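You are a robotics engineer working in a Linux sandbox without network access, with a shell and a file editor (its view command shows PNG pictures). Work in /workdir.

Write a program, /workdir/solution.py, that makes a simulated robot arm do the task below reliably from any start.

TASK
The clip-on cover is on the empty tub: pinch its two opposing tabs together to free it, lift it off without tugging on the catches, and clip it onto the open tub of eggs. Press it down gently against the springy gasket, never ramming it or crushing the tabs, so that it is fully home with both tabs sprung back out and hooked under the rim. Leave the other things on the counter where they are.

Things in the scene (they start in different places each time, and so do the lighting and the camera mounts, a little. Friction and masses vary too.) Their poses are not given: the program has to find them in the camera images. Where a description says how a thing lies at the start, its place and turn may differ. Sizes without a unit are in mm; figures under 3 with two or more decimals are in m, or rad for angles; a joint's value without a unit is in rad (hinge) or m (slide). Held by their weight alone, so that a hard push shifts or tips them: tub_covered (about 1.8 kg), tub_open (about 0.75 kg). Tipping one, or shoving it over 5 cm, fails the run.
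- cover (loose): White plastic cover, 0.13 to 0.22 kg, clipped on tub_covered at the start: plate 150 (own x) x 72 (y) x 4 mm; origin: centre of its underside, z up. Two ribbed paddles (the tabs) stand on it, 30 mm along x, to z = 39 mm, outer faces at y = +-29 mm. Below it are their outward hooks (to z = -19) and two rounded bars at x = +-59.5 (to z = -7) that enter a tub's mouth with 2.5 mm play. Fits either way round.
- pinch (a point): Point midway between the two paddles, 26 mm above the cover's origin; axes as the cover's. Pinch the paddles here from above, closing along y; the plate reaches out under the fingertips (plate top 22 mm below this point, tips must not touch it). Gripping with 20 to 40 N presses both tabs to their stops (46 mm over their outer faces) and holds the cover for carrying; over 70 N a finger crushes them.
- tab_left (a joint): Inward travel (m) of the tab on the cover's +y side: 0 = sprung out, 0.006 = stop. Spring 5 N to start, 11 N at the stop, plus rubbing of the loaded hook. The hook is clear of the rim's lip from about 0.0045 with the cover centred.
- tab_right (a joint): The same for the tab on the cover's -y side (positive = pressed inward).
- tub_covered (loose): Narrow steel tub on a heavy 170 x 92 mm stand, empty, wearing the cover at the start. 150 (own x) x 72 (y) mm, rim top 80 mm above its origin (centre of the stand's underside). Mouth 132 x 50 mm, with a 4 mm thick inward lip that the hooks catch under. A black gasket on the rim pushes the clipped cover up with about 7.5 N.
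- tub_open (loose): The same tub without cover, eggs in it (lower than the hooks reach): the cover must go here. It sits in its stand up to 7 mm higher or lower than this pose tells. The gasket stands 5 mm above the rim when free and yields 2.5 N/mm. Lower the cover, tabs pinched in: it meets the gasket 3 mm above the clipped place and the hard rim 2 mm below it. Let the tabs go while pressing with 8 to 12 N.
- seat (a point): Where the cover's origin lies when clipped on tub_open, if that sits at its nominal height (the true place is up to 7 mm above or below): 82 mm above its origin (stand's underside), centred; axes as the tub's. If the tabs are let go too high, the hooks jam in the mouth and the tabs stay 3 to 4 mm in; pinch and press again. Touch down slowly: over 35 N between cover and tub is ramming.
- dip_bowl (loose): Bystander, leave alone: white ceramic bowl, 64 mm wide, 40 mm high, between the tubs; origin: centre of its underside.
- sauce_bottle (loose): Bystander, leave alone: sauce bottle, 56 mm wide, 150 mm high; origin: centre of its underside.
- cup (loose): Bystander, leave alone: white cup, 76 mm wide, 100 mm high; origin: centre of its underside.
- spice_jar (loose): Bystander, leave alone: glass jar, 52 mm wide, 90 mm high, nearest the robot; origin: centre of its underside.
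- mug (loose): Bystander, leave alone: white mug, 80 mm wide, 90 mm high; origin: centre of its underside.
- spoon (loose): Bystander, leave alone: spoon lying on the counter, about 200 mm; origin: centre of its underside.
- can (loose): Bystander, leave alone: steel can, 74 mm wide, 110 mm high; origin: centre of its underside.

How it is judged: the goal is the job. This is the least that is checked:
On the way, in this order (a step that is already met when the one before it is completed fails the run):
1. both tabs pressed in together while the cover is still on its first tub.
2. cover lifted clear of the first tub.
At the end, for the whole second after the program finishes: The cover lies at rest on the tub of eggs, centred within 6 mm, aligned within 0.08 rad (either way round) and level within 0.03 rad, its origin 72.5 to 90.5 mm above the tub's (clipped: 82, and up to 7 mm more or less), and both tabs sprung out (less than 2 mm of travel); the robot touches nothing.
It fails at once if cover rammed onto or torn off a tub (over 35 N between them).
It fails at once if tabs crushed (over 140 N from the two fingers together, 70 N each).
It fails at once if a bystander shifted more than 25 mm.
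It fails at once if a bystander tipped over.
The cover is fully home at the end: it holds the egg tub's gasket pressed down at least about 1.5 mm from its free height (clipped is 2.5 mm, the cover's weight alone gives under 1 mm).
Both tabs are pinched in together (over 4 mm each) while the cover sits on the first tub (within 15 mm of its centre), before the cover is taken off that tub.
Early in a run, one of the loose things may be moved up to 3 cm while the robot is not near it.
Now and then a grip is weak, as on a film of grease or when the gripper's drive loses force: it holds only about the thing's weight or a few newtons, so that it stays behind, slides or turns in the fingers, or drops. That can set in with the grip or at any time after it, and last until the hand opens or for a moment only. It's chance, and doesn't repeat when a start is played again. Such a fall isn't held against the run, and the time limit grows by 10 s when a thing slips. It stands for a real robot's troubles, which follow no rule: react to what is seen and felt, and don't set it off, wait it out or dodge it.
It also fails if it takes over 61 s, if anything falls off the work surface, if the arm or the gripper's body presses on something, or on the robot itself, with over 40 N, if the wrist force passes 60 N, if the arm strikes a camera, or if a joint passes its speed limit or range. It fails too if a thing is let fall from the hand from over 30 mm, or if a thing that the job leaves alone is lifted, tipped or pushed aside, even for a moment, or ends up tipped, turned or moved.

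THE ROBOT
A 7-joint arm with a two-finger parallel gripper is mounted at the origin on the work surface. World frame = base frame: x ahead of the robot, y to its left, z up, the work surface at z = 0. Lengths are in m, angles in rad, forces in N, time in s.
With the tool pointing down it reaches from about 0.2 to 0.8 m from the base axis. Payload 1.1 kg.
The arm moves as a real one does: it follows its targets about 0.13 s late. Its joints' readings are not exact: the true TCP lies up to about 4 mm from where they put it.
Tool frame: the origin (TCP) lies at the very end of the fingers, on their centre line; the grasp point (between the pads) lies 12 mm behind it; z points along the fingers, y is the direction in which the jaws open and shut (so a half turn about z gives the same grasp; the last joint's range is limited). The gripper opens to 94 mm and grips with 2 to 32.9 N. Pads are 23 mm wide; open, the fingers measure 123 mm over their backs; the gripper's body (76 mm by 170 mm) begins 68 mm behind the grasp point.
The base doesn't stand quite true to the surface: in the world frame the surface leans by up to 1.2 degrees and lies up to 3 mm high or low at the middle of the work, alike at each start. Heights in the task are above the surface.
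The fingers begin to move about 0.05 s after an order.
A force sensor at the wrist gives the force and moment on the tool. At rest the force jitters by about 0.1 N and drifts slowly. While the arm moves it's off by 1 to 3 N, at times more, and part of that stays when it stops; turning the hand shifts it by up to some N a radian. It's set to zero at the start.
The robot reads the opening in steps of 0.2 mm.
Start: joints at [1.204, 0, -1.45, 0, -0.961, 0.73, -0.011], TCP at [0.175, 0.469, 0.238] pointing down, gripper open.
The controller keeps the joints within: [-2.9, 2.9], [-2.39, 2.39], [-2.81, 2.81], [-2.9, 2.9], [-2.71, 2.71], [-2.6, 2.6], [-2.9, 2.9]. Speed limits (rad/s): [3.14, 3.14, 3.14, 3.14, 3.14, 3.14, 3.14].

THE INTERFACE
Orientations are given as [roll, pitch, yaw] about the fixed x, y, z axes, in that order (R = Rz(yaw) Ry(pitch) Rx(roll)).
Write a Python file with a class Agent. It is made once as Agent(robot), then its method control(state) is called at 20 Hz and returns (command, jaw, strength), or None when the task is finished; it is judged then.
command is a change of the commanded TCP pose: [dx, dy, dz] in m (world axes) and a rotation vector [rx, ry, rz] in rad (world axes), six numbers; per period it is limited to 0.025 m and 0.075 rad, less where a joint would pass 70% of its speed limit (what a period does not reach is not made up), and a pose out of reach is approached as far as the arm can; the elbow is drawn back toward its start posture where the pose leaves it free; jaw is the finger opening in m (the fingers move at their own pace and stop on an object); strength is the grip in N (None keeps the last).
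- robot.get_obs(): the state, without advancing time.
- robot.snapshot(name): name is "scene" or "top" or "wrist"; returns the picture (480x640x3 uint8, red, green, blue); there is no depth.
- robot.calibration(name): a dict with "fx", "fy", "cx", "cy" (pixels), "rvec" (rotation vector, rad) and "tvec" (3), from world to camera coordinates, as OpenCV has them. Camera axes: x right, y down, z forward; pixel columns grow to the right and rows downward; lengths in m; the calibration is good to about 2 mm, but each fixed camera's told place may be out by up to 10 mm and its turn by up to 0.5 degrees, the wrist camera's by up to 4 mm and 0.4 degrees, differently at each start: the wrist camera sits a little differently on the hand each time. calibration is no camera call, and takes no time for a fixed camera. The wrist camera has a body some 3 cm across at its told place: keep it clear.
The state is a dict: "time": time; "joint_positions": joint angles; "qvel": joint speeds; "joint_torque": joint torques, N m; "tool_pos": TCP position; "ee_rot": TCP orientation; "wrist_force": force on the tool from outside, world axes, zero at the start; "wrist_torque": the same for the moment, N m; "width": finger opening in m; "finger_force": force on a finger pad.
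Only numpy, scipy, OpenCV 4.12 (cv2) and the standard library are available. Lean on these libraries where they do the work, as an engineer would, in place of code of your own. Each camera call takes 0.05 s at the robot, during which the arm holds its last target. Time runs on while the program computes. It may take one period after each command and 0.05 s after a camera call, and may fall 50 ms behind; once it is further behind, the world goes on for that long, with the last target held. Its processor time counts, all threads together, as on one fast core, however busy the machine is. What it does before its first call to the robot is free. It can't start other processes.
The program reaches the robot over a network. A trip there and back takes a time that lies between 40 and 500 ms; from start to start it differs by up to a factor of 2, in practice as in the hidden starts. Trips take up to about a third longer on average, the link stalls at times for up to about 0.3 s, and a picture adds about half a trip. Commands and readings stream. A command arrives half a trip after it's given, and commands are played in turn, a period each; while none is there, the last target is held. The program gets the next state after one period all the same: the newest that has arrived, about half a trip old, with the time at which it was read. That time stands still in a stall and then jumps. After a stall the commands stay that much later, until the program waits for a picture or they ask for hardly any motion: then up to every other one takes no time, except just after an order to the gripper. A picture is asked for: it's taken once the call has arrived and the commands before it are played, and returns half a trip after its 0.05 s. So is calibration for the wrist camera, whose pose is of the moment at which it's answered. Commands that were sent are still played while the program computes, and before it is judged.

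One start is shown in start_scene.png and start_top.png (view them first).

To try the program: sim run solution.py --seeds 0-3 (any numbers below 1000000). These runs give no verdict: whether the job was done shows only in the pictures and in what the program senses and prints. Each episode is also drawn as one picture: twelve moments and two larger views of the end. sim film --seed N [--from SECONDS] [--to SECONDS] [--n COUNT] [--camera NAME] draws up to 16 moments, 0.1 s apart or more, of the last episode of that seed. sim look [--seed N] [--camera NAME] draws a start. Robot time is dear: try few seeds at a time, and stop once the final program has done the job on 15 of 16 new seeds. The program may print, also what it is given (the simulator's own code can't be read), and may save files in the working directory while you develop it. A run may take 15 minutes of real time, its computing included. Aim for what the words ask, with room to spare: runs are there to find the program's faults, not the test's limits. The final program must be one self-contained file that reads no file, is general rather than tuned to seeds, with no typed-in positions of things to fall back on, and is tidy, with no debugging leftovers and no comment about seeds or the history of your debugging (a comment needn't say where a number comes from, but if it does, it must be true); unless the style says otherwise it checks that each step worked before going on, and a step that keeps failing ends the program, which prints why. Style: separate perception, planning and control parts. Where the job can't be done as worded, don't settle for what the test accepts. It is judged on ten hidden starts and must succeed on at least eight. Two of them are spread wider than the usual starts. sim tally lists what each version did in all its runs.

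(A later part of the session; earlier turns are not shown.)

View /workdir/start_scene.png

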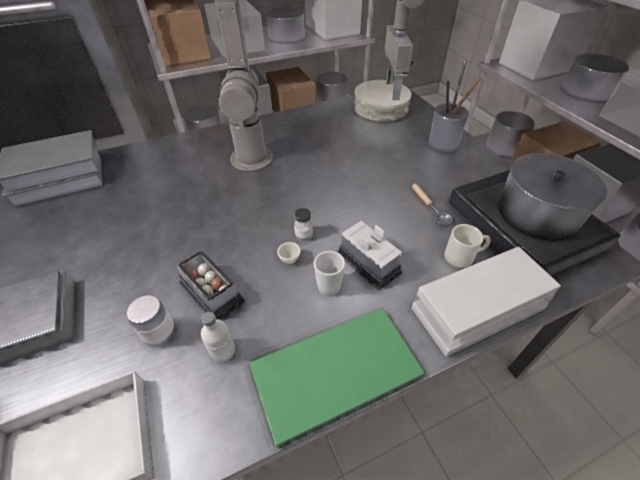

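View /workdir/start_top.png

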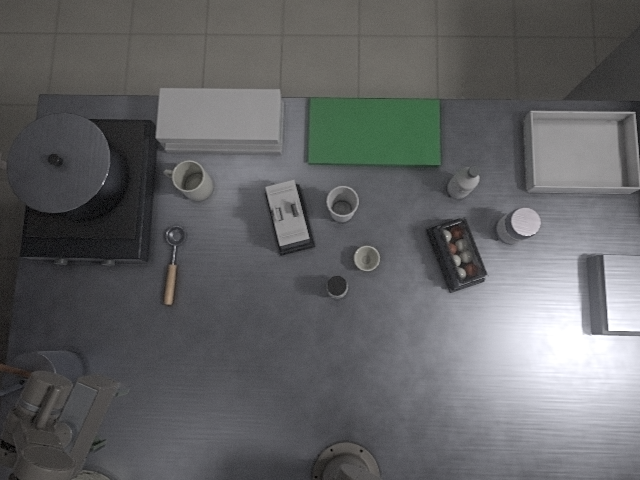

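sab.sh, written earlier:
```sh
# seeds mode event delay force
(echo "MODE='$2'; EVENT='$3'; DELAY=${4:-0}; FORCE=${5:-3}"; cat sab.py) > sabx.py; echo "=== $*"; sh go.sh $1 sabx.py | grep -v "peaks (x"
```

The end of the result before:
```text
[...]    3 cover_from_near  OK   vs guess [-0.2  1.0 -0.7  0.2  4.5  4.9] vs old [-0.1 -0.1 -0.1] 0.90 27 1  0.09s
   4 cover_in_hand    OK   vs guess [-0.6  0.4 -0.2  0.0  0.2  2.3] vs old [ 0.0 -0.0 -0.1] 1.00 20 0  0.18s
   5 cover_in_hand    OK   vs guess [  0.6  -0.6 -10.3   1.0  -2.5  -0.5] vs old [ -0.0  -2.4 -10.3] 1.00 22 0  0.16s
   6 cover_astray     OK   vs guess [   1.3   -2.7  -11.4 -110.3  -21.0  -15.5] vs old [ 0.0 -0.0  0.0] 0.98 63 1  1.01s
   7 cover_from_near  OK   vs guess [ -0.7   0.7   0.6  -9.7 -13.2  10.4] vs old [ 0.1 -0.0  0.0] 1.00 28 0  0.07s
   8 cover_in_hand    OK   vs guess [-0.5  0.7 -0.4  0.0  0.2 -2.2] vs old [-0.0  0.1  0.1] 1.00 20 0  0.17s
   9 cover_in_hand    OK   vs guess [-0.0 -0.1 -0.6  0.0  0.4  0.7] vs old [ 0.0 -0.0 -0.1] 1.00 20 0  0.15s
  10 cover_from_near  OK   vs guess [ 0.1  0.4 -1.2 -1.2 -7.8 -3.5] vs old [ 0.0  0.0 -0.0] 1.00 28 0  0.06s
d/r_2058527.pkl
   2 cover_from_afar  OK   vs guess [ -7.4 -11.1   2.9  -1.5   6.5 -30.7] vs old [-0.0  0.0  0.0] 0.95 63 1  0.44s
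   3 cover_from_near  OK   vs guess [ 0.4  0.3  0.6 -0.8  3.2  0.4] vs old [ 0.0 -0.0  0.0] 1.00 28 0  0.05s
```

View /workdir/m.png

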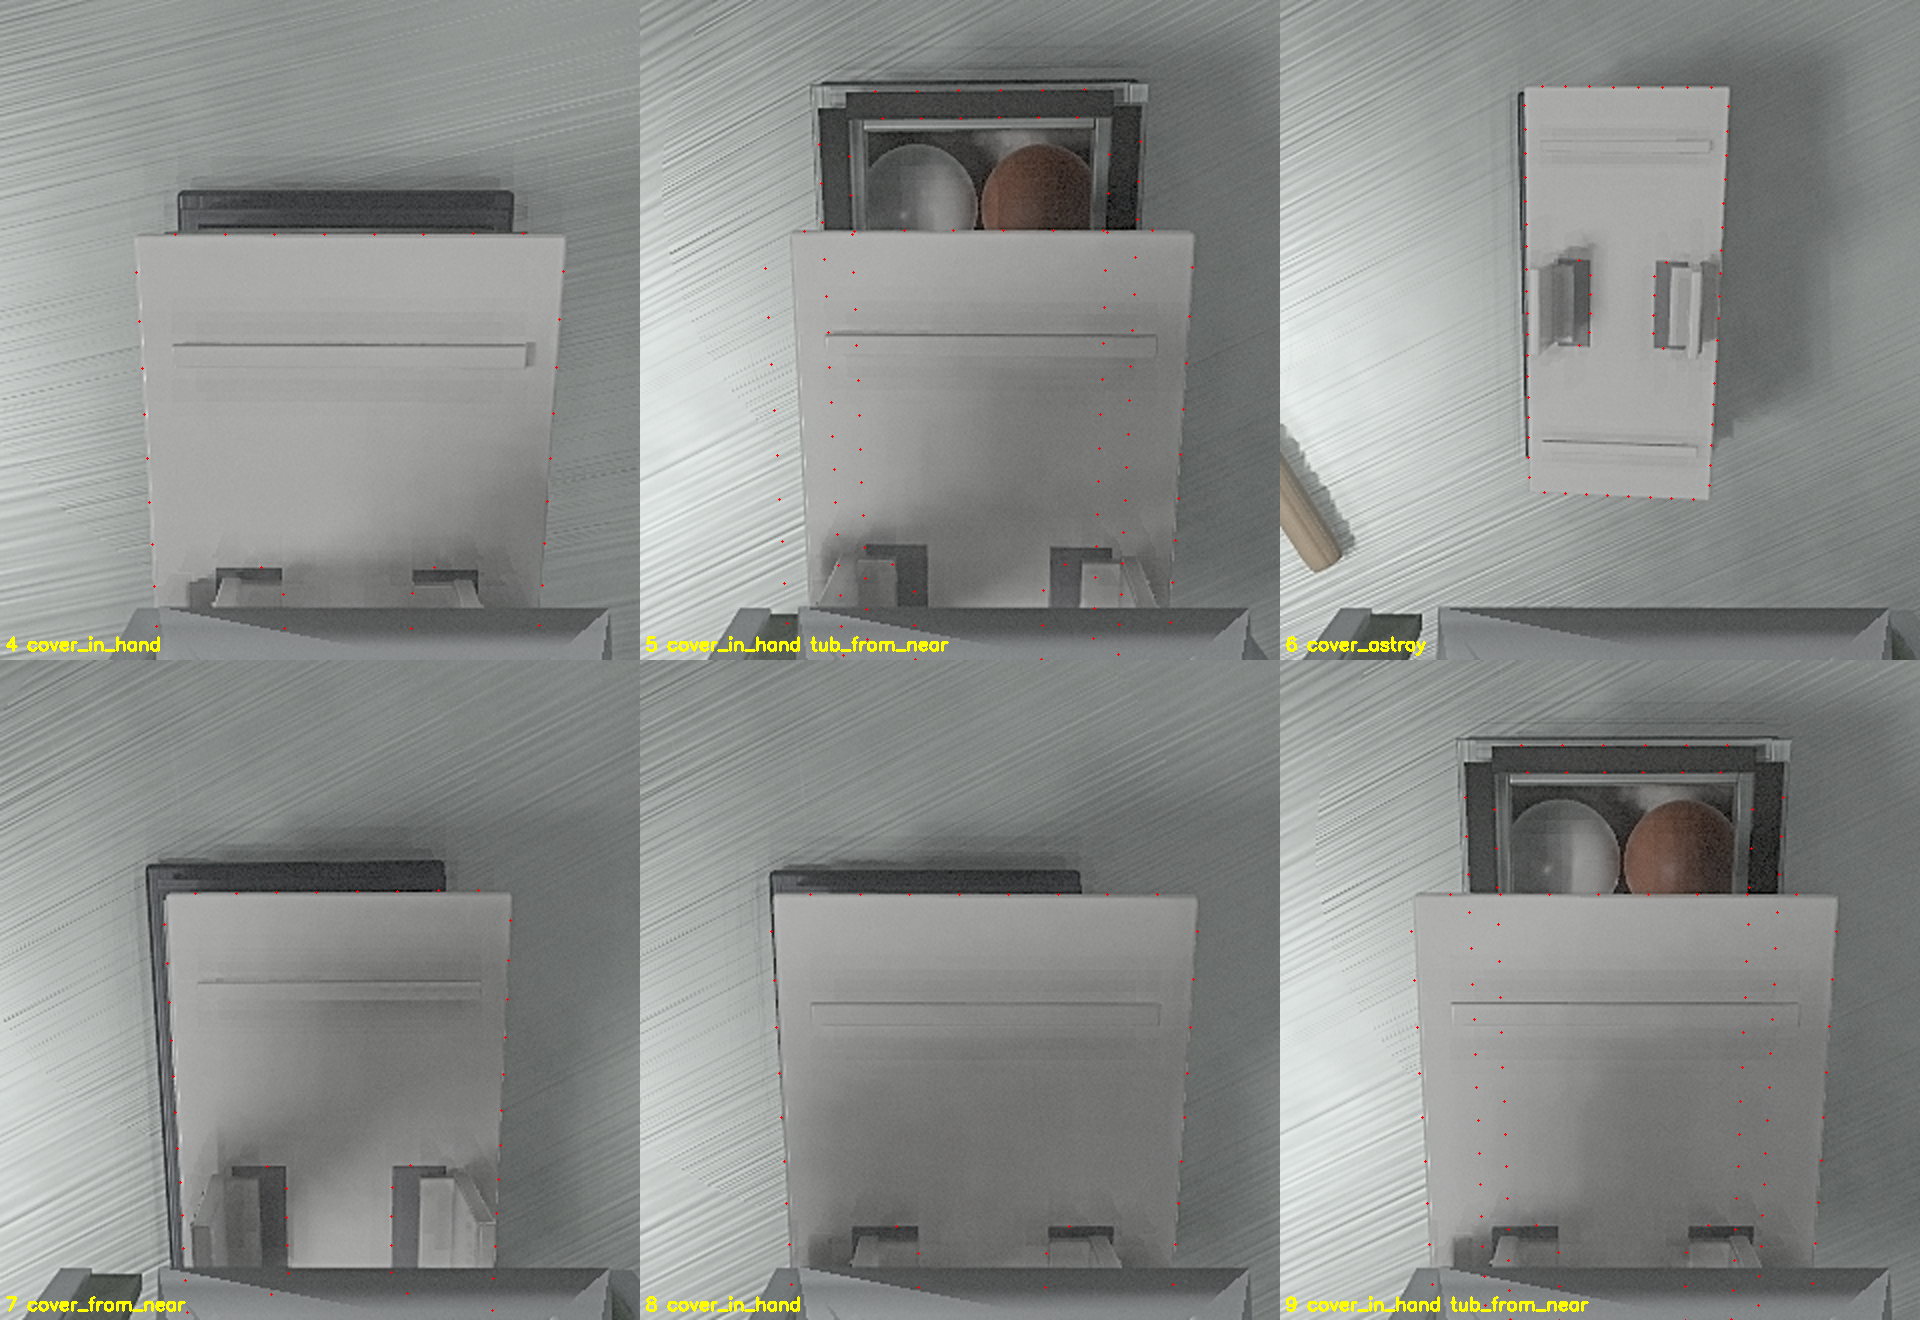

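```bash
cd /workdir; (sh sab.sh 24 weak pinched 0.3 2; sh sab.sh 26 weak lifted 5.6 3; sh sab.sh 27 drop lifted 0.2; sh sab.sh 28 drop lifted 3.0) | grep -v -e mount -e "1 run" -e printed
```

```text
=== 24 weak pinched 0.3 2
seed 24: ran (32.84 s, 2.38 s of it while the program computed)
  peaks (forces smoothed over 0.04 s; joint_speed as a share of its limit): {'wrist_N': 9.8, 'joint_speed': 0.5}
       tub_from_afar OK [ 467.7  113.8   77.    -1.4   -0.5 -379.2] 0.92 88
       tub_from_afar OK [ 467.4  113.7   76.6   -1.5   -1.9 -377.5] 1.00 90
       cover_from_afar OK [478.8 -93.1  86.4   1.1  -9.2   0.3] 0.98 63
      6.9 s  both tubs found
       cover_from_near OK [478.2 -92.6  85.9  -0.6  -2.7   2.5] 1.00 32
     11.5 s  tabs pinched
       >>> weak at 11.825 [478.3 -92.4 100.7]
     13.0 s  setback: the pinch gave way
       cover_astray OK [479.5 -93.2  87.7   7.5 -12.4  -4.7] 1.00 64
       cover_from_near OK [479.  -92.7  88.1 -11.5   3.3  -1.3] 1.00 32
     20.7 s  tabs pinched
       cover_in_hand OK [ 0.5  0.  -1.  -0.   1.6 -1. ] 1.00 22
     22.4 s  cover lifted
       cover_in_hand OK [ 0.5  0.1 -0.8 -0.   1.4 -2.7] 1.00 22
       tub_from_near OK [ 466.4  114.3   77.8    0.4   -2.7 -374.8] 1.00 20
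     29.4 s  pressing with 10.6 N
       cover_from_near OK [ 466.5  113.7   77.7   -0.1    7.6 -371.9] 0.95 31
     31.3 s  done: the cover is clipped on the egg tub
    log d/r_3045162.pkl
seed 24 drawn, picture: /workdir/pics/film_31_24.png
=== 26 weak lifted 5.6 3
seed 26: ran (38.11 s, 2.93 s of it while the program computed)
  peaks (forces smoothed over 0.04 s; joint_speed as a share of its limit): {'wrist_N': 9.37, 'joint_speed': 0.31}
       tub_from_afar OK [ 514.  -135.6   85.8   -0.1   -0.8 -306.4] 0.92 88
       cover_from_afar OK [487.7 229.5  82.5  -1.3   3.  182. ] 0.98 63
      5.7 s  both tubs found
       cover_from_near OK [487.3 229.5  81.6  -2.4   7.7 182.3] 1.00 28
     10.3 s  tabs pinched
       cover_in_hand OK [ 0.4 -0.2 -0.3  0.4  1.4  0.9] 1.00 20
     11.7 s  cover lifted
       cover_in_hand OK [ 0.3 -0.6 -0.4  0.4  1.4 -0.1] 0.92 19
       tub_from_near None
     14.2 s  the egg tub is not where it was seen: looking again
       tub_from_afar OK [ 533.2 -123.9   85.3   -7.8    4.  -307.3] 1.00 65
       >>> weak at 17.3333 [ 506.3 -102.4  149. ]
       cover_in_hand OK [ 0.3 -0.1 -0.7  0.4  1.5 -0.2] 0.83 18
       tub_from_near OK [ 533.  -123.4   87.2   -5.7    5.8 -307.1] 1.00 21
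     19.7 s  setback: the cover would not go into the mouth
       cover_astray OK [ 533.2 -123.5  106.2    8.8    2.7 -313.6] 1.00 64
       cover_from_near OK [ 533.5 -123.4  106.3  -24.4  -18.3 -308.1] 1.00 28
     26.6 s  tabs pinched
       cover_in_hand OK [ 0.7 -0.2 -1.2  1.   2.   4. ] 0.88 19
     28.0 s  cover lifted
       cover_in_hand OK [ 0.7 -0.1 -1.3  1.   2.1  1.2] 1.00 20
       tub_from_near OK [ 533.2 -123.1   87.4   -5.7    5.8 -306.4] 1.00 21
     34.7 s  pressing with 10.8 N
       cover_from_near OK [ 533.7 -123.    86.2   -7.2   -6.3 -311.5] 1.00 28
     36.6 s  done: the cover is clipped on the egg tub
    log d/r_3124705.pkl
seed 26 drawn, picture: /workdir/pics/film_32_26.png
=== 27 drop lifted 0.2
seed 27: ran (37.62 s, 2.68 s of it while the program computed)
  peaks (forces smoothed over 0.04 s; joint_speed as a share of its limit): {'wrist_N': 9.62, 'joint_speed': 0.36}
       tub_from_afar OK [ 613.9  246.5   88.3   -0.5   -1.  -274.7] 0.92 88
       tub_from_afar OK [ 613.8  246.5   88.8   -0.6   -2.  -274.2] 0.96 89
       cover_from_afar OK [ 514.  -254.1   87.4   -4.1   -7.5 -162. ] 0.95 63
      7.7 s  both tubs found
       cover_from_near OK [ 514.5 -252.5   87.2   -4.1   -3.1 -159.9] 0.80 26
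     12.1 s  tabs pinched
       cover_in_hand OK [-0.2 -0.3 -0.9 -0.   1.7  0.1] 1.00 22
     13.7 s  cover lifted
       >>> drop at 14.0333 [ 514.5 -252.   128. ]
     14.9 s  setback: the cover slipped out of the fingers
       cover_astray OK [ 512.1 -253.5  108.8  -32.9   -3.9 -161.9] 0.83 50
       cover_from_near OK [ 511.9 -252.5  108.4  -29.6    7.3 -160. ] 0.80 26
     24.5 s  tabs pinched
       cover_in_hand OK [ 0.1  0.4 -0.9  0.1  1.6 -0.1] 1.00 22
     25.9 s  cover lifted
       cover_in_hand OK [ 0.1  0.2 -1.4  0.1  1.7  0.4] 1.00 22
       tub_from_near OK [ 613.2  247.8   89.2   -3.7   -3.5 -273.5] 1.00 20
     34.2 s  pressing with 10.9 N
       cover_from_near OK [ 613.8  246.9   87.4   -4.5   -1.8 -274. ] 0.80 29
     36.1 s  done: the cover is clipped on the egg tub
    log d/r_3280613.pkl
seed 27 drawn, picture: /workdir/pics/film_33_27.png
=== 28 drop lifted 3.0
seed 28: ran (35.47 s, 2.49 s of it while the program computed)
  peaks (forces smoothed over 0.04 s; joint_speed as a share of its limit): {'wrist_N': 9.27, 'joint_speed': 0.42}
       tub_from_afar OK [ 542.3 -307.6   81.     0.5   -0.9  400.7] 0.92 88
       cover_from_afar OK [ 513.3  322.    81.9    0.7  -18.5 -427.1] 0.95 62
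      7.5 s  both tubs found
       cover_from_near OK [ 511.8  323.2   81.2    1.2  -13.8 -427. ] 0.90 27
     11.8 s  tabs pinched
       cover_in_hand OK [-0.3 -0.2 -1.2  0.2  2.1 -0.5] 1.00 22
     13.2 s  cover lifted
       >>> drop at 16.2167 [ 514.  -320.9  194.5]
       cover_in_hand FAIL [-1.  -1.  -1.   0.2  2.  -2.7] 0.50 14
       tub_from_near OK [ 541.8 -307.4   80.4   -9.4  -10.2  401.1] 1.00 20
     17.1 s  setback: the cover slipped out of the fingers
       cover_astray OK [ 513.  -320.9   96.9 -365.5    0.3  396.3] 0.93 50
       cover_from_near OK [ 514.1 -320.5   95.8 -358.9   -2.1  401.3] 0.91 30
     24.5 s  tabs pinched
       cover_in_hand OK [-0.2  1.  -1.  -0.3  1.9 -1.3] 1.00 22
     25.9 s  cover lifted
       cover_in_hand OK [-0.2  0.9 -1.7 -0.3  2.2 -0.7] 1.00 22
       tub_from_near OK [ 541.7 -307.4   80.9   -9.4  -10.1  402.5] 1.00 20
     32.3 s  pressing with 10.5 N
       cover_from_near OK [ 542.9 -308.5   81.7  -10.9    7.8  400.9] 0.95 31
     34.0 s  done: the cover is clipped on the egg tub
    log d/r_3353860.pkl
seed 28 drawn, picture: /workdir/pics/film_34_28.png
```

```bash
cd /workdir; cat solution.py | sed -n 1,420p; awk 'length>112{print FILENAME": "FNR": "length}' solution.py
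```

```bash
cd /workdir; cat solution.py | sed -n '421,$p'
```

```text
"""Move a clip-on cover from the empty tub onto the tub of eggs.

Perception  fits edge models of the cover, the gasket and the finger pads to the pictures.
Planning    turns the poses of things into poses and paths for the tool.
Control     plays paths, and makes the moves that are led by the wrist force.
Task        puts the steps in order, checks each, and recovers from a slip.

Poses are 4x4 matrices. The x axis of the cover and of a tub points away from the robot.
"""
import itertools
from collections import namedtuple

import cv2
import numpy as np
from numpy.linalg import inv, norm
from scipy.optimize import least_squares
from scipy.spatial.transform import Rotation

MM = 0.001
PERIOD = 0.05

SEAT_HEIGHT = 82 * MM       # a clipped cover's origin above the counter
PINCHED_WIDTH = 46 * MM     # over both tabs at their stops
SPRUNG_WIDTH = 58 * MM      # over both tabs sprung out
GRIP_FORCE = 30.0
PRESS_FORCE = 11.2          # on the gasket, the cover's weight included
COVER_WEIGHT = 1.7          # middle of its range


class Failure(Exception):
    """The job cannot go on."""


class Setback(Exception):
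    """A step did not work; the hand is to let go and start again from the cover."""


def pose(position=(0, 0, 0), turn=(0, 0, 0)):
    T = np.eye(4)
    T[:3, :3] = cv2.Rodrigues(np.array(turn, float))[0]
    T[:3, 3] = position
    return T


def apply(T, points):
    return points @ T[:3, :3].T + T[:3, 3]


def rotvec(R):
    return Rotation.from_matrix(R).as_rotvec()


def difference(A, B):
    """B as seen from A: three shifts and a rotation vector."""
    D = inv(A) @ B
    return np.r_[D[:3, 3], rotvec(D[:3, :3])]


def levelled(T, up=(0, 0, 1)):
    """T at the same place and heading, with its z axis along up."""
    side = np.cross(up, T[:3, 0])
    side /= norm(side)
    level = T.copy()
    level[:3, :3] = np.column_stack([np.cross(side, up), side, up])
    return level


def tool_pose(state):
    return pose(state["tool_pos"], Rotation.from_euler("xyz", state["ee_rot"]).as_rotvec())


# The tool in the cover's frame at the pinch: tips 10 mm above the plate, fingers pointing down.
GRIP = pose((0, 0, 14 * MM), (0, np.pi, 0))


# ---------------------------------------------------------------------------------------------
# Perception
# ---------------------------------------------------------------------------------------------

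Fit = namedtuple("Fit", "pose support count misses")


class View:
    """A picture with its camera's pose; mask marks the pixels that may be used.

    The white plastic is warmer in tint than steel, which sets it off even where both are as bright.
    """

    def __init__(self, rgb, lens, camera, mask=None):
        self.rgb, self.camera = rgb, camera
        self.P = lens @ inv(camera)[:3]
        self.grey = rgb.astype(np.float32).mean(axis=2)
        self.warmth = 1.5 * (self.grey - rgb[..., 2])
        self.level = cv2.GaussianBlur(np.log(self.grey + 10), (0, 0), 1.1)
        self.mask = np.ones(self.grey.shape, np.uint8) if mask is None else mask

    def project(self, points):
        q = points @ self.P[:, :3].T + self.P[:, 3]
        return q[..., :2] / q[..., 2:]


class Outline:
    """Straight edges of a thing, cut into short pieces.

    An edge is (start, end, outward, depth, dark, plain), in mm. depth is the height of the wall
    below it; dark tells that its inner side is the darker one; plain is how far inward from it
    there is evenly bright white plastic.
    """

    def __init__(self, edges, piece=8):
        rows = []
        for start, end, outward, depth, dark, plain in edges:
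            count = max(1, round(norm(end - start) / piece))
            step = (end - start) / count
            rows += [[*(start + (k + 0.5) * step) * MM, *step * MM, *outward, depth * MM, dark, plain * MM]
                     for k in range(count)]
        rows = np.array(rows)
        self.centre, self.along, self.outward = rows[:, :3], rows[:, 3:6], rows[:, 6:9]
        self.depth, self.dark, self.plain = rows[:, 9], rows[:, 10:11] > 0, rows[:, 11:]
        self.crosswise = self.outward[:, 0] != 0

    def seen(self, view, T):
        """The pieces' silhouette points, with their pixels, extents and outward normals."""
        points = self.centre.copy()
        eye = apply(inv(T), view.camera[:3, 3])
        points[:, 2] -= self.depth * (np.sum((eye - points) * self.outward, axis=1) > 0)
        uv, ahead, outside = (view.project(apply(T, points + step))
                              for step in (0, self.along, MM * self.outward))
        along = ahead - uv
        normal = along[:, ::-1] * [1, -1] / norm(along, axis=1, keepdims=True)
        normal *= np.sign(np.sum(normal * (outside - uv), axis=1, keepdims=True))
        return points, uv, along, normal

    def inner(self, view, T):
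        """For each piece, the pixel step from the edge to the far end of its even surface."""
        edge, far = (view.project(apply(T, self.centre - k * self.plain * self.outward)) for k in (0, 1))
        return (far - edge).astype(np.float32)


def mirrored(axes, start, end, outward, depth=0, dark=False, plain=0):
    """An edge together with its mirror images in the named axes."""
    signs = itertools.product(*[(1, -1) if axis in axes else (1,) for axis in "xyz"])
    return [(s * start, s * end, s * outward, depth, dark, plain) for s in map(np.array, signs)]


PLATE_EDGES = (mirrored("y", (-73, 36, 4), (73, 36, 4), (0, 1, 0), 4, plain=5)
               + mirrored("x", (75, -34, 4), (75, 34, 4), (1, 0, 0), 4, plain=14))
SLOT_EDGES = (mirrored("y", (-14, 12, 4), (14, 12, 4), (0, -1, 0), dark=True)
              + mirrored("xy", (15.8, 13, 4), (15.8, 19, 4), (1, 0, 0), dark=True))

# The cover's top, without and with the dark slots in which the tabs slide.
PLATE, COVER = Outline(PLATE_EDGES), Outline(PLATE_EDGES + SLOT_EDGES)

# The four strips of the free gasket, in the frame of a cover clipped on that tub.
GASKET = Outline(mirrored("y", (-67, 33.9, 4), (67, 33.9, 4), (0, 1, 0), 4, True)
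                 + mirrored("y", (-65, 28.1, 4), (65, 28.1, 4), (0, -1, 0), 4, True)
                 + mirrored("x", (73.3, -26, 4), (73.3, 26, 4), (1, 0, 0), 4, True)
                 + mirrored("x", (68.4, -25, 4), (68.4, 25, 4), (-1, 0, 0), 4, True))


def pad_outline(width):
    """The grooved finger pads in the tool's frame."""
    y = width / MM / 2 - 0.3
    return Outline(mirrored("y", (-10.5, y + 1, 0), (-10.5, y + 8, 0), (-1, 0, 0))
                   + mirrored("y", (10.5, y, -2), (10.5, y, -30), (0, -1, 0))
                   + mirrored("y", (-7.9, y, -1), (-7.9, y, -11), (0, -1, 0))
                   + mirrored("y", (2.3, y + 4.6, 0), (8, y + 0.3, 0), (0, -1, 0)), piece=3.5)


def sample(image, uv):
    uv = np.asarray(uv, np.float32)
    return cv2.remap(image, uv[..., 0], uv[..., 1], cv2.INTER_LINEAR)


def variants(T, heights=(0,), yaws=(0,), pitches=(0,), rolls=(0,)):
    return [T @ pose((0, 0, z), (0, 0, yaw)) @ pose(turn=(roll, pitch, 0))
            for z, yaw, pitch, roll in itertools.product(heights, yaws, pitches, rolls)]


def evenness(outline, near, far):
    """From 1 down to 0 as the levels just inside an edge and further in disagree."""
    return 1 / (1 + (outline.plain > 0) * np.square(np.square((near - far) / 0.15)))


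def search(view, outline, guesses, reach, step, keep=3):
    """Slide each guess along its own x and y; return (score, pose) of those that best meet strong edges."""
    def gradient(image):
        return np.dstack([cv2.Sobel(image, -1, 1, 0), cv2.Sobel(image, -1, 0, 1)]) * view.mask[..., None] / 8

    def at(image, offset=np.zeros((1, 2), np.float32)):
        return cv2.remap(image, u + offset[:, :1], v + offset[:, 1:], cv2.INTER_LINEAR)

    def outward(slope):
        slope = at(slope)
        return slope[..., 0] * normal[:, :1] + slope[..., 1] * normal[:, 1:]

    level_slope, warmth_slope = gradient(view.level), gradient(cv2.GaussianBlur(view.warmth, (0, 0), 1))
    xs, ys = (np.arange(-r, r + step / 2, step) for r in np.broadcast_to(reach, 2))
    shifts = np.array(list(itertools.product(xs, ys, [0])))
    results = []
    for T in guesses:
        points, _, _, normal = outline.seen(view, T)
        base = (apply(T, points) @ view.P[:, :3].T + view.P[:, 3]).astype(np.float32)
        moved = (shifts @ (view.P[:, :3] @ T[:3, :3]).T).astype(np.float32)
        u, v, w = (base[:, None, k] + moved[None, :, k] for k in range(3))
        u, v, normal = u / w, v / w, normal.astype(np.float32)
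        g = outward(level_slope)
        g = np.where(outline.dark, np.maximum(g, 0), np.abs(g))
        g /= g + 0.04
        if outline.plain.any():
            g *= evenness(outline, at(view.level, -3 * normal), at(view.level, outline.inner(view, T)))
            cooling = np.maximum(-outward(warmth_slope), 0) * (outline.plain > 0)
            g += cooling / (cooling + 0.6)
        score = g.sum(axis=0)
        results.append((score.max(), T @ pose(shifts[score.argmax()])))
    return sorted(results, key=lambda result: -result[0])[:keep]


def strength(view, outline, T):
    """How strong the picture's edges are along the outline, for each piece in sight."""
    in_sight = sample(view.mask, outline.seen(view, T)[1][None]).sum()
    return search(view, outline, [T], 0, MM)[0][0] / max(in_sight, 15)


def find_edges(view, outline, T, reach):
    """Look across each piece for its edge, to a fraction of a pixel."""
    def slope_of(image):
        profile = sample(image, grid).reshape(len(uv), 9, -1).mean(axis=1)
        return cv2.GaussianBlur(np.gradient(profile, 0.25, axis=1), (9, 1), 2)

    points, uv, along, normal = outline.seen(view, T)
    across = np.arange(-reach - 1, reach + 1.01, 0.25)
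    grid = (uv[:, None, None] + np.linspace(-0.45, 0.45, 9)[:, None, None] * along[:, None, None]
            + across[:, None] * normal[:, None, None]).reshape(len(uv), -1, 2)
    visible = sample(view.mask, grid).all(axis=1)
    slope = slope_of(view.grey)
    slope = np.where(outline.dark, slope, np.abs(slope))
    slope += 6 * np.maximum(-slope_of(view.warmth), 0) * (outline.plain > 0)
    left, mid, right, across = slope[:, :-2], slope[:, 1:-1], slope[:, 2:], across[1:-1]
    even = evenness(outline, sample(view.level, uv[:, None] + (across[:, None] - 2.5) * normal[:, None]),
                    sample(view.level, (uv + outline.inner(view, T))[:, None]))
    faintest = np.where(outline.plain > 0, 3, 1.5)
    peak = (mid > left) & (mid >= right) & (mid > faintest) & (np.abs(across) <= reach) & (even > 0.02)
    merit = peak * even * np.abs(mid) ** 0.7 * np.exp(-(across / reach) ** 2)
    found = visible & peak.any(axis=1)
    at = np.flatnonzero(found), merit.argmax(axis=1)[found]
    offset = across[at[1]] + 0.125 * (left[at] - right[at]) / (left[at] - 2 * mid[at] + right[at])
    return points[found], uv[found] + offset[:, None] * normal[found], normal[found], found, visible


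def refine(view, outline, T, prior, sigma):
    """Fit the pose to the edges near T. sigma: how far (mm, mrad) it may be from the prior.

    The support is the share of the visible pieces that met an edge, taken for the lengthwise
    or the crosswise ones, whichever is less.
    """
    def nudged(x):
        return T @ pose(x[:3] * MM, x[3:] * 0.01)

    def misfit(trial):
        return np.sum((view.project(apply(trial, points)) - uv) * normal, axis=1)

    def cost(x):
        trial = nudged(x)
        r = misfit(trial) / (0.2 * reach)
        return np.r_[np.sign(r) * np.sqrt(np.log1p(r * r)), difference(prior, trial) / MM / sigma]

    for reach in (4, 2.5, 1.5):
        points, uv, normal, found, visible = find_edges(view, outline, T, reach)
        T = nudged(least_squares(cost, np.zeros(6), max_nfev=12, ftol=1e-4).x)
    found[found] = np.abs(misfit(T)) < np.where(outline.plain[found, 0] > 0, 1.2, 0.8)
    support = min(found[group].sum() / max(3, visible[group].sum())
                  for group in (outline.crosswise, ~outline.crosswise))
    return Fit(T, support, found.sum(), visible.sum() - found.sum())


def locate(view, outline, guesses, reach, step, sigma, prior=None):
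    """The best fit near the guesses; without a prior, each start is its own."""
    fits = [refine(view, outline, T, T if prior is None else prior, np.array(sigma))
            for _, T in search(view, outline, guesses, reach, step)]
    return max(fits, key=lambda fit: fit.count - fit.misses)


class Overview:
    """Finds the cover and the egg tub, to a centimetre or two, in the top camera's picture."""

    CELL = 2.5 * MM

    def __init__(self, view):
        self.view = view
        rgb = view.rgb.astype(np.float32)
        redness = (rgb[..., 0] - rgb[..., 1:].max(axis=2)) / (rgb[..., 0] + 15)
        self.layers = np.dstack([np.log(view.grey + 10), np.clip(5 * (redness - 0.1), 0, 1), view.warmth])

    def _patches(self, image, x, y, length, width):
        """Means over a patch at (x, y) mm from each cell, and over its mirror image."""
        cells = MM / self.CELL
        mean = cv2.blur(image, (round(length * cells) | 1, round(width * cells) | 1))
        shift = np.array([round(y * cells), round(x * cells)])
        return np.array([np.roll(mean, sign * shift, (0, 1)) for sign in (1, -1)])

    def _scores(self, level, red, warmth):
        def soft(g):
            return np.abs(g) / (np.abs(g) + 0.08)

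        patches = self._patches
        gx, gy = cv2.Sobel(level, -1, 1, 0, scale=0.25), cv2.Sobel(level, -1, 0, 1, scale=0.25)
        outline = (patches(soft(cv2.blur(gy, (7, 1))), 0, 36, 140, 0)
                   + patches(soft(cv2.blur(gx, (1, 7))), 75, 0, 0, 60)).mean(axis=0) / 2

        rough = soft(np.hypot(gx, gy))
        tabs = 0.3 * patches(rough, 0, 0, 30, 55)[0] - patches(rough, 47, 0, 40, 55).mean(axis=0)
        beside = (patches(level, 0, 42, 140, 5).min(axis=0) + patches(level, 81, 0, 5, 60).min(axis=0)) / 2
        white = np.clip(patches(level, 47, 0, 40, 55).min(axis=0) - beside, -1, 0.6)
        around = patches(warmth, 0, 48, 140, 5).max(axis=0)
        white += 0.6 * np.clip((patches(warmth, 47, 0, 40, 55).min(axis=0) - around) / 3, 0, 1)

        ring = (patches(level, 0, 32, 140, 5) + patches(level, 71, 0, 5, 60)).mean(axis=0) / 2
        black = np.clip(patches(level, 0, 0, 220, 150)[0] - ring, -1, 0.6)
        eggs = np.sqrt(np.clip(patches(red, 30, 0, 60, 45).min(axis=0) / 0.1, 0, 1))
        return outline + tabs + 0.5 * white, outline + 0.5 * black + eggs

    def find(self, height, centre, radius, rejected=()):
        """Poses of the cover and of the egg tub, taken to lie at that height within that circle,
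        and not at any of the rejected poses."""
        cells = round((radius + 0.1) / self.CELL)
        disc = cv2.circle(np.zeros((2 * cells, 2 * cells), np.uint8), (cells, cells),
                          round(radius / self.CELL), 1, cv2.FILLED)
        half = cells * self.CELL
        grid = np.array([[self.CELL, 0, -half], [0, self.CELL, -half], [0, 0, 3 * MM], [0, 0, 1]])
        best = [(-np.inf, None), (-np.inf, None)]
        for yaw in np.radians(np.arange(-90, 90, 5)):
            frame = pose((*centre, height), (0, 0, yaw))
            flat = cv2.warpPerspective(self.layers, self.view.P @ frame @ grid, disc.shape,
                                       flags=cv2.INTER_LINEAR | cv2.WARP_INVERSE_MAP,
                                       borderMode=cv2.BORDER_REPLICATE)
            allowed = disc.copy()
            for T in rejected:
                cell = (difference(frame, T)[:2] + half) / self.CELL
                cv2.circle(allowed, cell.round().astype(int).tolist(), round(40 * MM / self.CELL), 0, cv2.FILLED)
            for k, scores in enumerate(self._scores(*cv2.split(flat))):
                _, score, _, cell = cv2.minMaxLoc(scores, allowed)
                if score > best[k][0]:
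                    best[k] = score, frame @ pose((*(np.array(cell) * self.CELL - half), 0))
        return [T if T[:2, 0] @ T[:2, 3] > -0.15 else T @ pose(turn=(0, 0, np.pi)) for _, T in best]


class Eyes:
    """The cameras. Wrist pictures are taken with the arm at rest; a failed fit gives None."""

    GRIPPER_ROW = 280       # below this row the wrist camera sees the gripper

    def __init__(self, robot):
        self.robot = robot
        self.top_lens, self.top_camera = self._calibration("top")
        self.lens, camera = self._calibration("wrist")
        self.mount = inv(tool_pose(robot.get_obs())) @ camera
        self.rgb = self.tool = self.width = None

    def _calibration(self, name):
        c = self.robot.calibration(name)
        lens = np.array([[c["fx"], 0, c["cx"]], [0, c["fy"], c["cy"]], [0, 0, 1]])
        return lens, inv(pose(c["tvec"], c["rvec"]))

    def overview(self):
        return Overview(View(self.robot.snapshot("top"), self.top_lens, self.top_camera))

    def shoot(self):
        self.rgb = self.robot.snapshot("wrist")
        state = self.robot.get_obs()
        self.tool, self.width = tool_pose(state), state["width"]

    def _view(self, held=None):
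        mask = np.zeros(self.rgb.shape[:2], np.uint8)
        mask[2:self.GRIPPER_ROW, 2:-2] = 1
        view = View(self.rgb, self.lens, self.tool @ self.mount, mask)
        if held is not None:
            corners = np.array([[76, 37, 4], [76, -37, 4], [-40, -37, 4], [-40, 37, 4]]) * MM
            cv2.fillConvexPoly(mask, view.project(apply(self.tool @ held, corners)).round().astype(np.int32), 0)
        return view

    @staticmethod
    def _accept(fit, support, count):
        return fit.pose if fit.support >= support and fit.count >= count else None

    def correct_mount(self):
        """Correct the camera's place on the hand by where it sees the finger pads."""
        fit = locate(View(self.rgb, self.lens, self.mount), pad_outline(self.width),
                     variants(np.eye(4), np.arange(-4, 5, 2) * MM), 6 * MM, 0.4 * MM,
                     (3, 3, 2, 0.1, 0.1, 1), np.eye(4))
        if fit.count >= 16:
            self.mount = inv(fit.pose) @ self.mount
        return fit.count >= 16

    def tub_from_afar(self, guess, held=None):
        guesses = variants(guess, np.array([-9, 0, 9]) * MM, np.arange(-0.15, 0.16, 0.03))
        fit = locate(self._view(held), GASKET, guesses, 48 * MM, 1.6 * MM, (20, 20, 10, 2, 2, 100))
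        return self._accept(fit, 0.4, 45)

    def tub_from_near(self, guess, held):
        fit = locate(self._view(held), GASKET, variants(guess, np.array([-3, 0, 3]) * MM), 4 * MM, 0.5 * MM,
                     (5, 5, 2, 1, 1, 3), guess)
        return self._accept(fit, 0.72, 16) if norm(difference(guess, fit.pose)[:2]) < 4 * MM else None

    def cover_from_afar(self, guess):
        guesses = variants(guess, np.array([-7, 0, 7]) * MM, np.arange(-0.15, 0.16, 0.03))
        fit = locate(self._view(), COVER, guesses, 48 * MM, 1.6 * MM, (20, 20, 10, 8, 15, 100))
        return self._accept(fit, 0.45, 32)

    def cover_astray(self, guess):
        """As cover_from_afar, for a cover that may lie aslant and at any height."""
        view, sigma = self._view(), (20, 20, 20, 100, 150, 100)
        guesses = variants(levelled(guess), np.arange(-45, 46, 15) * MM, np.arange(-0.21, 0.22, 0.07),
                           (-0.24, 0, 0.24))
        rough = locate(view, COVER, guesses, 48 * MM, 2.4 * MM, sigma).pose
        guesses = variants(rough, np.array([-8, 0, 8]) * MM, (-0.03, 0, 0.03), (-0.1, 0, 0.1), (-0.2, 0, 0.2))
        return self._accept(locate(view, COVER, guesses, 5 * MM, 1 * MM, sigma), 0.45, 32)

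    def cover_from_near(self, guess, tilt_doubt=(5, 10)):
        fit = locate(self._view(), COVER, variants(guess, np.array([-3, 0, 3]) * MM), 6 * MM, 0.6 * MM,
solution.py: 340: 113
solution.py: 516: 115
solution.py: 604: 116
solution.py: 833: 116
```

```text
                     (5, 5, 3, *tilt_doubt, 20), guess)
        return self._accept(fit, 0.55, 16)

    def cover_in_hand(self, held):
        """The cover's pose in the tool's frame. It can only have slid or turned between the pads.

        Height and pitch are seen poorly from here, so they stand unless they have plainly changed.
        """
        view, expected = self._view(), self.tool @ held
        fit = locate(view, PLATE, [expected], (3 * MM, 2 * MM), 0.5 * MM, (3, 1, 0.3, 1, 1, 10), expected)
        pivot = self.tool @ inv(GRIP) @ pose((0, held[1, 3], 26 * MM))
        guesses = [T for turned in variants(pivot, pitches=np.arange(-0.6, 0.61, 0.06))
                   for T in variants(turned, np.arange(-53, -17, 3) * MM)]
        moved = locate(view, PLATE, guesses, (10 * MM, 0), 0.7 * MM, (10, 0.5, 5, 3, 60, 10))
        if strength(view, PLATE, moved.pose) > 1.1 * strength(view, PLATE, fit.pose):
            fit = moved
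        found = self._accept(fit, 0.55, 14)
        return None if found is None else inv(self.tool) @ found


# ---------------------------------------------------------------------------------------------
# Planning
# ---------------------------------------------------------------------------------------------

WORK_AREA = (0.50, 0.0), 0.47   # centre and radius of the circle searched for the tubs
CARRY_HEIGHT = 0.178            # of the cover's origin: its hooks clear the tallest bystander
HOVER = 40 * MM                 # from the pinch up to where the fingertips clear the tabs


def slipped(held, now):
    change = difference(held, now)
    return norm(change[:3]) > 4 * MM or norm(change[3:]) > 0.07


def home(seat, cover):
    offset = np.abs(difference(seat, cover))
    return norm(offset[:2]) < 4.5 * MM and offset[2] < 4 * MM and norm(offset[3:]) < 0.06


def survey_pose(thing):
    """The wrist camera sees all of a cover or a tub, with room for error."""
    return levelled(thing) @ pose((-46 * MM, 0, 180 * MM)) @ GRIP


def run_up(thing):
    """How far beside a thing to look from, so that the last move turns the base joint briskly:
    on a move of a millimetre or two it sticks."""
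    return -10 * MM if thing[0, 3] * thing[1, 0] > thing[1, 3] * thing[0, 0] else 10 * MM


def approach_length(cover):
    """The fingertips start down from above the tabs, and above most bystanders."""
    return max(HOVER, 0.125 - apply(cover, GRIP[:3, 3])[2])


def hover_pose(cover, aside=0.0):
    return cover @ pose((0, aside, approach_length(cover))) @ GRIP


def peek_pose(seat, held):
    """The tub's far end shows beyond the end of the held cover."""
    return seat @ pose((-32 * MM, run_up(seat), 48 * MM)) @ inv(held)


def side_pose(seat, held):
    """The whole tub shows beside the held cover, which is on the side of the counter's middle."""
    return seat @ pose((-45 * MM, -np.sign(seat[1, 3]) * 105 * MM, 140 * MM)) @ inv(held)


def park_pose(tool):
    """The arm is drawn in, out of the top camera's way."""
    bearing = pose(turn=(0, 0, np.arctan2(tool[1, 3], tool[0, 3])))
    return bearing @ pose((0.27, 0, 0.22)) @ GRIP


def at_least(T, height):
    raised = T.copy()
    raised[2, 3] = max(T[2, 3], height)
    return raised


def route(start, goal):
    """Waypoints that cross the counter above the bystanders."""
    if norm(goal[:2, 3] - start[:2, 3]) < 60 * MM:
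        return [goal]
    height = CARRY_HEIGHT + GRIP[2, 3]
    return [at_least(start, height), at_least(goal, height), goal]


def trajectory(start, waypoints, speed, turn_rate=0.8, overlap=0.2):
    """One pose per period along smooth legs, each of which begins as the one before fades out."""
    legs, begin, end = [], 0.0, 0.0
    for A, B in zip([start] + waypoints, waypoints):
        shift, turn = B[:3, 3] - A[:3, 3], rotvec(B[:3, :3] @ A[:3, :3].T)
        if norm(shift) > 1e-6 or norm(turn) > 1e-6:
            duration = max(1.5 * norm(shift) / speed, 1.5 * norm(turn) / turn_rate, np.sqrt(3 * norm(shift)), 0.15)
            legs.append((begin, duration, shift, turn))
            end = max(end, begin + duration)
            begin += max(duration - overlap, 0.6 * duration)
    for t in np.arange(PERIOD, end + PERIOD, PERIOD):
        T = start.copy()
        for begin, duration, shift, turn in legs:
            u = np.clip((t - begin) / duration, 0, 1)
            part = pose(*(u * u * (3 - 2 * u) * np.array([shift, turn])))
            T[:3, :3], T[:3, 3] = part[:3, :3] @ T[:3, :3], T[:3, 3] + part[:3, 3]
        yield T


# ---------------------------------------------------------------------------------------------
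# Control: the methods that move the arm are generators of one command per period
# ---------------------------------------------------------------------------------------------

class Arm:
    OPEN, CLEAR, SHUT = 94 * MM, 72 * MM, 36 * MM
    SENSOR_SETBACK = 0.18       # from the fingertips back to the wrist sensor

    def __init__(self, robot):
        self.robot = robot
        self.time = -PERIOD
        self.update(robot.get_obs())
        self.target = self.tool.copy()
        self.jaw = self.OPEN
        self.zero = np.zeros(6)

    def update(self, state):
        self.fresh = state["time"] > self.time
        self.state, self.tool = state, tool_pose(state)
        self.time, self.width = state["time"], state["width"]

    def _reading(self):
        return np.r_[self.state["wrist_force"], self.state["wrist_torque"]]

    def force(self, frame):
        """Force on the tool since the last tare, in the axes of frame."""
        return (self._reading() - self.zero)[:3] @ frame[:3, :3]

    def moment(self, frame):
        """Moment on the tool since the last tare, about the origin of frame and in its axes."""
        force, moment = np.split(self._reading() - self.zero, 2)
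        lever = apply(self.tool, np.array([0, 0, -self.SENSOR_SETBACK])) - frame[:3, 3]
        return (moment + np.cross(lever, force)) @ frame[:3, :3]

    @property
    def pinching(self):
        return abs(self.width - PINCHED_WIDTH) < 1.5 * MM

    @property
    def empty(self):
        return self.width < PINCHED_WIDTH - 3 * MM

    def command(self, goal=None):
        """Take the target as far toward goal as one period allows."""
        step = np.zeros(6)
        if goal is not None:
            step = np.r_[goal[:3, 3] - self.target[:3, 3], rotvec(goal[:3, :3] @ self.target[:3, :3].T)]
            step /= max(1, norm(step[:3]) / 0.024, norm(step[3:]) / 0.07)
            turned = pose(turn=step[3:])[:3, :3] @ self.target[:3, :3]
            self.target = pose(self.target[:3, 3] + step[:3], rotvec(turned))
        return step, self.jaw, GRIP_FORCE

    def settle(self, least=0.14):
        """Wait until all commands are played and the arm is at rest."""
        self.robot.calibration("wrist")     # answered only after the commands before it
        self.update(self.robot.get_obs())
        since = calm = self.time
        while self.time < since + 1.5 and (self.time < calm + 0.09 or self.time < since + least):
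            yield self.command()
            if np.abs(self.state["qvel"]).max() > 0.012:
                calm = self.time

    def tare(self):
        readings = []
        for _ in range(3):
            yield self.command()
            readings.append(self._reading())
        self.zero = np.mean(readings, axis=0)

    def glide(self, waypoints, speed=0.4):
        for T in trajectory(self.target, waypoints, speed):
            yield self.command(T)

    def _near(self, goal):
        miss = goal[:3, 3] - self.tool[:3, 3]
        return norm(miss[:2]) < 2.2 * MM and abs(miss[2]) < 5 * MM and norm(difference(goal, self.tool)[3:]) < 0.015

    def go(self, goal):
        """Travel to goal and come to rest. Only a plain miss is made up for: the joints stick
        a little and work off small errors by themselves."""
        for _ in range(2):
            yield from self.glide(route(self.target, goal))
            yield from self.settle()
            if not self._near(goal):
                yield from self.settle(0.6)
            if self._near(goal):
                return
            self.target = self.tool.copy()
        if norm(goal[:3, 3] - self.tool[:3, 3]) > 30 * MM:
            raise Failure("the arm does not reach its goal")

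    def rebase(self):
        """Take up the small, steady sideways offset between the target and the readings."""
        self.target[:2, 3] += np.clip(self.tool[:2, 3] - self.target[:2, 3], -0.6 * MM, 0.6 * MM)

    def creep(self, axis, distance, speed, stop):
        """Move along axis; tell whether the move was cut short, by stop() or by getting stuck.

        The target never leads the readings by much, so that neither lag nor a stalled link
        can build up a hard push.
        """
        start, done = self.target.copy(), 0.0
        for _ in range(round((3 * distance / speed + 2) / PERIOD)):
            reached = (self.tool[:3, 3] - start[:3, 3]) @ axis
            if stop():
                break
            if done == distance and reached > distance - 3 * MM:
                return False
            done = max(done, min(done + speed * PERIOD, reached + 0.3 * speed + 2 * MM, distance))
            yield self.command(pose(done * axis) @ start)
        yield self.command(pose(reached * axis) @ start)
        return True

    def pinch(self):
        """Close on the tabs, giving way sideways; tell whether both are at their stops."""
        self.jaw, start, aside = self.SHUT, self.target.copy(), 0.0
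        since = steady = self.time
        while self.time < since + 2 and self.time < steady + 0.2 and not self.empty:
            side = self.force(self.tool)[1]
            aside += 0.5 * MM * (side - np.clip(side, -2, 2)) * PERIOD * self.fresh
            yield self.command(start @ pose((0, np.clip(aside, -3 * MM, 3 * MM), 0)))
            if not self.pinching or abs(side) > 3.5:
                steady = self.time
        return self.pinching

    def press(self, seat, wanted):
        """Press into the gasket; tell whether the force was reached without the grip yielding."""
        since = steady = self.time
        touched = None
        while self.time < since + 6 and self.pinching:
            force, height = self.force(seat), (self.tool[:3, 3] - seat[:3, 3]) @ seat[:3, 2]
            if touched is None and force[2] > 1.5:
                touched = height
            if height < GRIP[2, 3] - 8 * MM:
                break
            if touched is not None and force[2] < 1.2 * (touched - height) / MM - 0.5:
                break       # far softer than the gasket: the fingers are sliding down the tabs
            if abs(force[2] - wanted) > 0.8:
                steady = self.time
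            elif self.time > steady + 0.1:
                return True
            velocity = np.r_[0.3 * (force[:2] - np.clip(force[:2], -2, 2)), 1.1 * (force[2] - wanted)]
            step = np.clip(velocity, -8, 8) * MM * PERIOD * self.fresh
            if (self.tool[:3, 3] - self.target[:3, 3]) @ seat[:3, 2] > 5 * MM:
                step[2] = max(step[2], 0)
            yield self.command(pose(seat[:3, :3] @ step) @ self.target)
        lead = (self.tool[:3, 3] - self.target[:3, 3]) @ seat[:3, 2]
        yield self.command(pose(lead * seat[:3, 2]) @ self.target)
        return False

    def _open_to(self, width, speed):
        self.jaw, since = self.width, self.time
        while self.width < width - 1 * MM:
            if self.time > since + 3:
                raise Failure("the fingers do not open")
            self.jaw = min(width, self.jaw + speed * PERIOD)
            yield self.command()

    def let_go(self):
        """Open the hand. Tell whether both tabs still pushed on the fingers when nearly sprung out,
        which a tab whose hook is jammed in the mouth cannot."""
        sprung = False
        if not self.empty:
            yield from self._open_to(SPRUNG_WIDTH - 2 * MM, 20 * MM)
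            sprung = self.state["finger_force"] > 4.5 and abs(self.force(self.tool)[1]) < 4
        yield from self._open_to(self.CLEAR, 100 * MM)
        self.jaw = self.CLEAR
        return sprung


# ---------------------------------------------------------------------------------------------
# Task
# ---------------------------------------------------------------------------------------------

class Task:
    ATTEMPTS = 5

    def __init__(self, robot):
        self.arm, self.eyes = Arm(robot), Eyes(robot)
        self.cover = None       # where the cover was last known to lie
        self.seat = None        # where it is to lie
        self.held = None        # its pose in the tool's frame
        self.up = None          # the counter's normal
        self.undisturbed = True
        self.mount_corrected = False

    def report(self, text):
        print(f"{self.arm.time:5.1f} s  {text}")

    def run(self):
        yield from self.find_things()
        for _ in range(self.ATTEMPTS):
            try:
                yield from self.pinch()
                if self.in_mouth():
                    yield from self.clip(PRESS_FORCE - COVER_WEIGHT)
                else:
                    yield from self.holding(self.lift())
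                    yield from self.holding(self.insert())
                    yield from self.clip(PRESS_FORCE)
                self.report("done: the cover is clipped on the egg tub")
                return
            except Setback as setback:
                self.report(f"setback: {setback}")
                reason = setback
            yield from self.find_cover_again()
        raise Failure(f"no success in {self.ATTEMPTS} attempts; in the last, {reason}")

    # Looking

    def look(self, goal):
        yield from self.arm.go(goal)
        self.eyes.shoot()

    def survey(self, guess, measure, tries=3):
        """Measure a thing from high above; look again if it was not seen, or seen off centre."""
        found = None
        for attempt in range(tries):
            yield from self.look(survey_pose(guess))
            if not self.mount_corrected:
                self.mount_corrected = self.eyes.correct_mount()
            found = measure(guess)
            if found is None:
                guess = guess @ pose(((-1) ** attempt * (attempt + 1) * 25 * MM, 0, 0))
            elif norm(difference(guess, found)[:2]) < 25 * MM:
                break
            else:
                guess = found
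        return found

    def find_things(self):
        eyes, rejected = self.eyes, []
        overview = eyes.overview()
        for _ in range(3):
            cover, seat = overview.find(SEAT_HEIGHT, *WORK_AREA, rejected)
            if self.seat is None:
                self.seat = yield from self.survey(seat, eyes.tub_from_afar)
            if self.cover is None:
                self.cover = yield from self.survey(cover, eyes.cover_from_afar)
            if self.seat is not None and self.cover is not None:
                self.report("both tubs found")
                return
            rejected += [guess for guess, found in ((cover, self.cover), (seat, self.seat)) if found is None]
        raise Failure(f"the {'egg tub' if self.seat is None else 'cover'} is not found")

    def find_cover_again(self):
        """Let go, and look where the cover should be, or else all round that place."""
        arm, eyes = self.arm, self.eyes
        self.undisturbed = False
        yield from arm.let_go()
        yield from arm.glide([at_least(arm.target @ pose((0, 0, -HOVER)), 0.14)])
        place, found, rejected = (arm.tool if self.cover is None else self.cover)[:2, 3], None, []
        if self.cover is not None:
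            found = yield from self.survey(self.cover, eyes.cover_astray, tries=1)
        if found is None:
            yield from arm.go(park_pose(arm.tool))
            overview = eyes.overview()
        while found is None and len(rejected) < 3:
            guess, _ = overview.find(50 * MM, place, 0.22, rejected)
            found = yield from self.survey(guess, eyes.cover_astray, tries=2)
            rejected.append(guess)
        if found is None or found[2, 2] < np.cos(0.6):
            raise Failure("the cover is not found lying with its tabs up")
        self.cover = found

    def in_mouth(self):
        """Does the cover lie on the egg tub's gasket, needing only to be pressed?"""
        offset = np.abs(difference(self.seat, self.cover))
        return offset[:2].max() < 5 * MM and offset[2] < 7 * MM and offset[3:5].max() < 0.07

    # Handling

    def holding(self, steps):
        """Play steps for as long as the cover is between the fingers."""
        for command in steps:
            yield command
            if self.arm.empty:
                if norm((self.arm.tool[:2, 3] - self.cover[:2, 3])) > 20 * MM:
                    over_seat = norm(self.arm.tool[:2, 3] - self.seat[:2, 3]) < 40 * MM
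                    self.cover = self.seat if over_seat else None
                raise Setback("the cover slipped out of the fingers")

    def set_down(self, distance):
        """Lower the cover until something bears it."""
        arm = self.arm
        yield from arm.settle()
        yield from arm.tare()
        yield from arm.creep(-self.up, distance, 20 * MM, lambda: arm.force(self.seat)[2] > 2)
        self.cover = arm.tool @ self.held

    def pinch(self):
        arm = self.arm
        arm.jaw = arm.CLEAR
        yield from self.look(hover_pose(self.cover, run_up(self.cover)))
        cover = self.eyes.cover_from_near(self.cover, (5, 10) if self.undisturbed else (30, 30))
        if cover is None:
            raise Setback("the cover is not where it was seen")
        self.cover = cover
        if self.up is None:
            self.up = cover[:3, 2] if self.undisturbed else np.array([0.0, 0.0, 1.0])
            self.seat = levelled(self.seat, self.up)
        yield from arm.go(hover_pose(cover))
        yield from arm.tare()
        speed = 45 * MM if self.undisturbed else 30 * MM
        if (yield from arm.creep(-cover[:3, 2], approach_length(cover), speed, lambda: norm(arm.force(cover)) > 5)):
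            raise Setback("the fingers met something on their way down")
        yield from arm.settle()
        yield from arm.tare()
        if self.undisturbed:
            arm.rebase()
        self.held = inv(arm.tool) @ cover
        if not (yield from arm.pinch()):
            raise Setback("the tabs did not go in to their stops")
        self.report("tabs pinched")

    def lift(self):
        """Lift until the hooks are clear, and see that the cover has come along unshifted."""
        arm, start = self.arm, self.arm.target.copy()
        snagged = yield from arm.creep(self.up, 26 * MM, 25 * MM,
                                       lambda: arm.force(self.seat)[2] < -7 or not arm.pinching)
        if snagged:
            problem = "a hook caught on lifting" if arm.pinching else "the pinch gave way"
        else:
            yield from arm.settle()
            self.eyes.shoot()
            held = self.eyes.cover_in_hand(self.held)
            if held is not None and not slipped(self.held, held):
                self.held = held
                self.report("cover lifted")
                return
            problem = "the cover slid in the fingers"
        cover = self.cover
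        yield from self.set_down(max(0.0, (arm.target[:3, 3] - start[:3, 3]) @ self.up))
        self.cover = cover
        raise Setback(problem)

    def sight_seat(self):
        """Measure the held cover and the egg tub in one picture; tell whether the grip is still fit."""
        eyes, confirmed = self.eyes, False
        for _ in range(4):
            yield from self.look(peek_pose(self.seat, self.held))
            held = eyes.cover_in_hand(self.held)
            if held is not None:
                self.held = held
            seat = eyes.tub_from_near(self.seat, self.held)
            if seat is not None:
                self.seat = seat
            if seat is not None or confirmed:
                return held is not None and self.arm.pinching
            self.report("the egg tub is not where it was seen: looking again")
            yield from self.look(side_pose(self.seat, self.held))
            seat = eyes.tub_from_afar(self.seat, self.held)
            if seat is not None:
                confirmed = norm(difference(self.seat, seat)[:2]) < 3 * MM
                self.seat = levelled(seat, self.up)
        raise Failure("the egg tub is no longer found")

    def insert(self):
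        """Bring the hooks down through the mouth; if one lands on the lip, shift away and retry."""
        arm, aside, top = self.arm, 0.0, 42 * MM
        for _ in range(3):
            fit_to_go = yield from self.sight_seat()
            yield from arm.tare()
            seat = self.seat @ pose((0, aside, 0))
            yield from arm.glide([seat @ pose((0, 0, top)) @ inv(self.held)])
            if not fit_to_go:
                yield from self.set_down(top)
                raise Setback("the grip no longer holds the cover fit to be put on")
            stopped = yield from arm.creep(-seat[:3, 2], top - 3 * MM, 15 * MM,
                                           lambda: arm.force(seat)[2] > 3.5 or not arm.pinching)
            cover = arm.tool @ self.held
            if not stopped or difference(seat, cover)[2] < 7 * MM:
                return
            if not arm.pinching:
                break
            self.report("the hooks did not enter the mouth")
            aside -= 1.3 * MM * np.sign(arm.moment(cover)[0])
            yield from arm.glide([seat @ pose((0, 0, top)) @ inv(self.held)], speed=0.08)
        yield from self.set_down(max(0.0, difference(self.seat, arm.target @ self.held)[2]))
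        raise Setback("the cover would not go into the mouth")

    def clip(self, force):
        """Press, let the tabs go, draw back, and check the result by feel and by sight."""
        arm = self.arm
        self.cover = self.seat
        if not (yield from arm.press(self.seat, force)):
            raise Setback("the grip gave way under the press")
        self.report(f"pressing with {arm.force(self.seat)[2]:.1f} N")
        sprung = yield from arm.let_go()
        yield from self.look(hover_pose(self.seat))
        cover = self.eyes.cover_from_near(self.seat, (5, 20))
        if not sprung:
            raise Setback("the tabs were not felt to spring out")
        if cover is None or not home(self.seat, cover):
            raise Setback("the cover is not seen to lie home")


class Agent:
    def __init__(self, robot):
        self.task = Task(robot)
        self.steps = self.task.run()

    def control(self, state):
        self.task.arm.update(state)
        try:
            return next(self.steps, None)
        except Failure as failure:
            self.task.report(f"stopped: {failure}")
            return None
```

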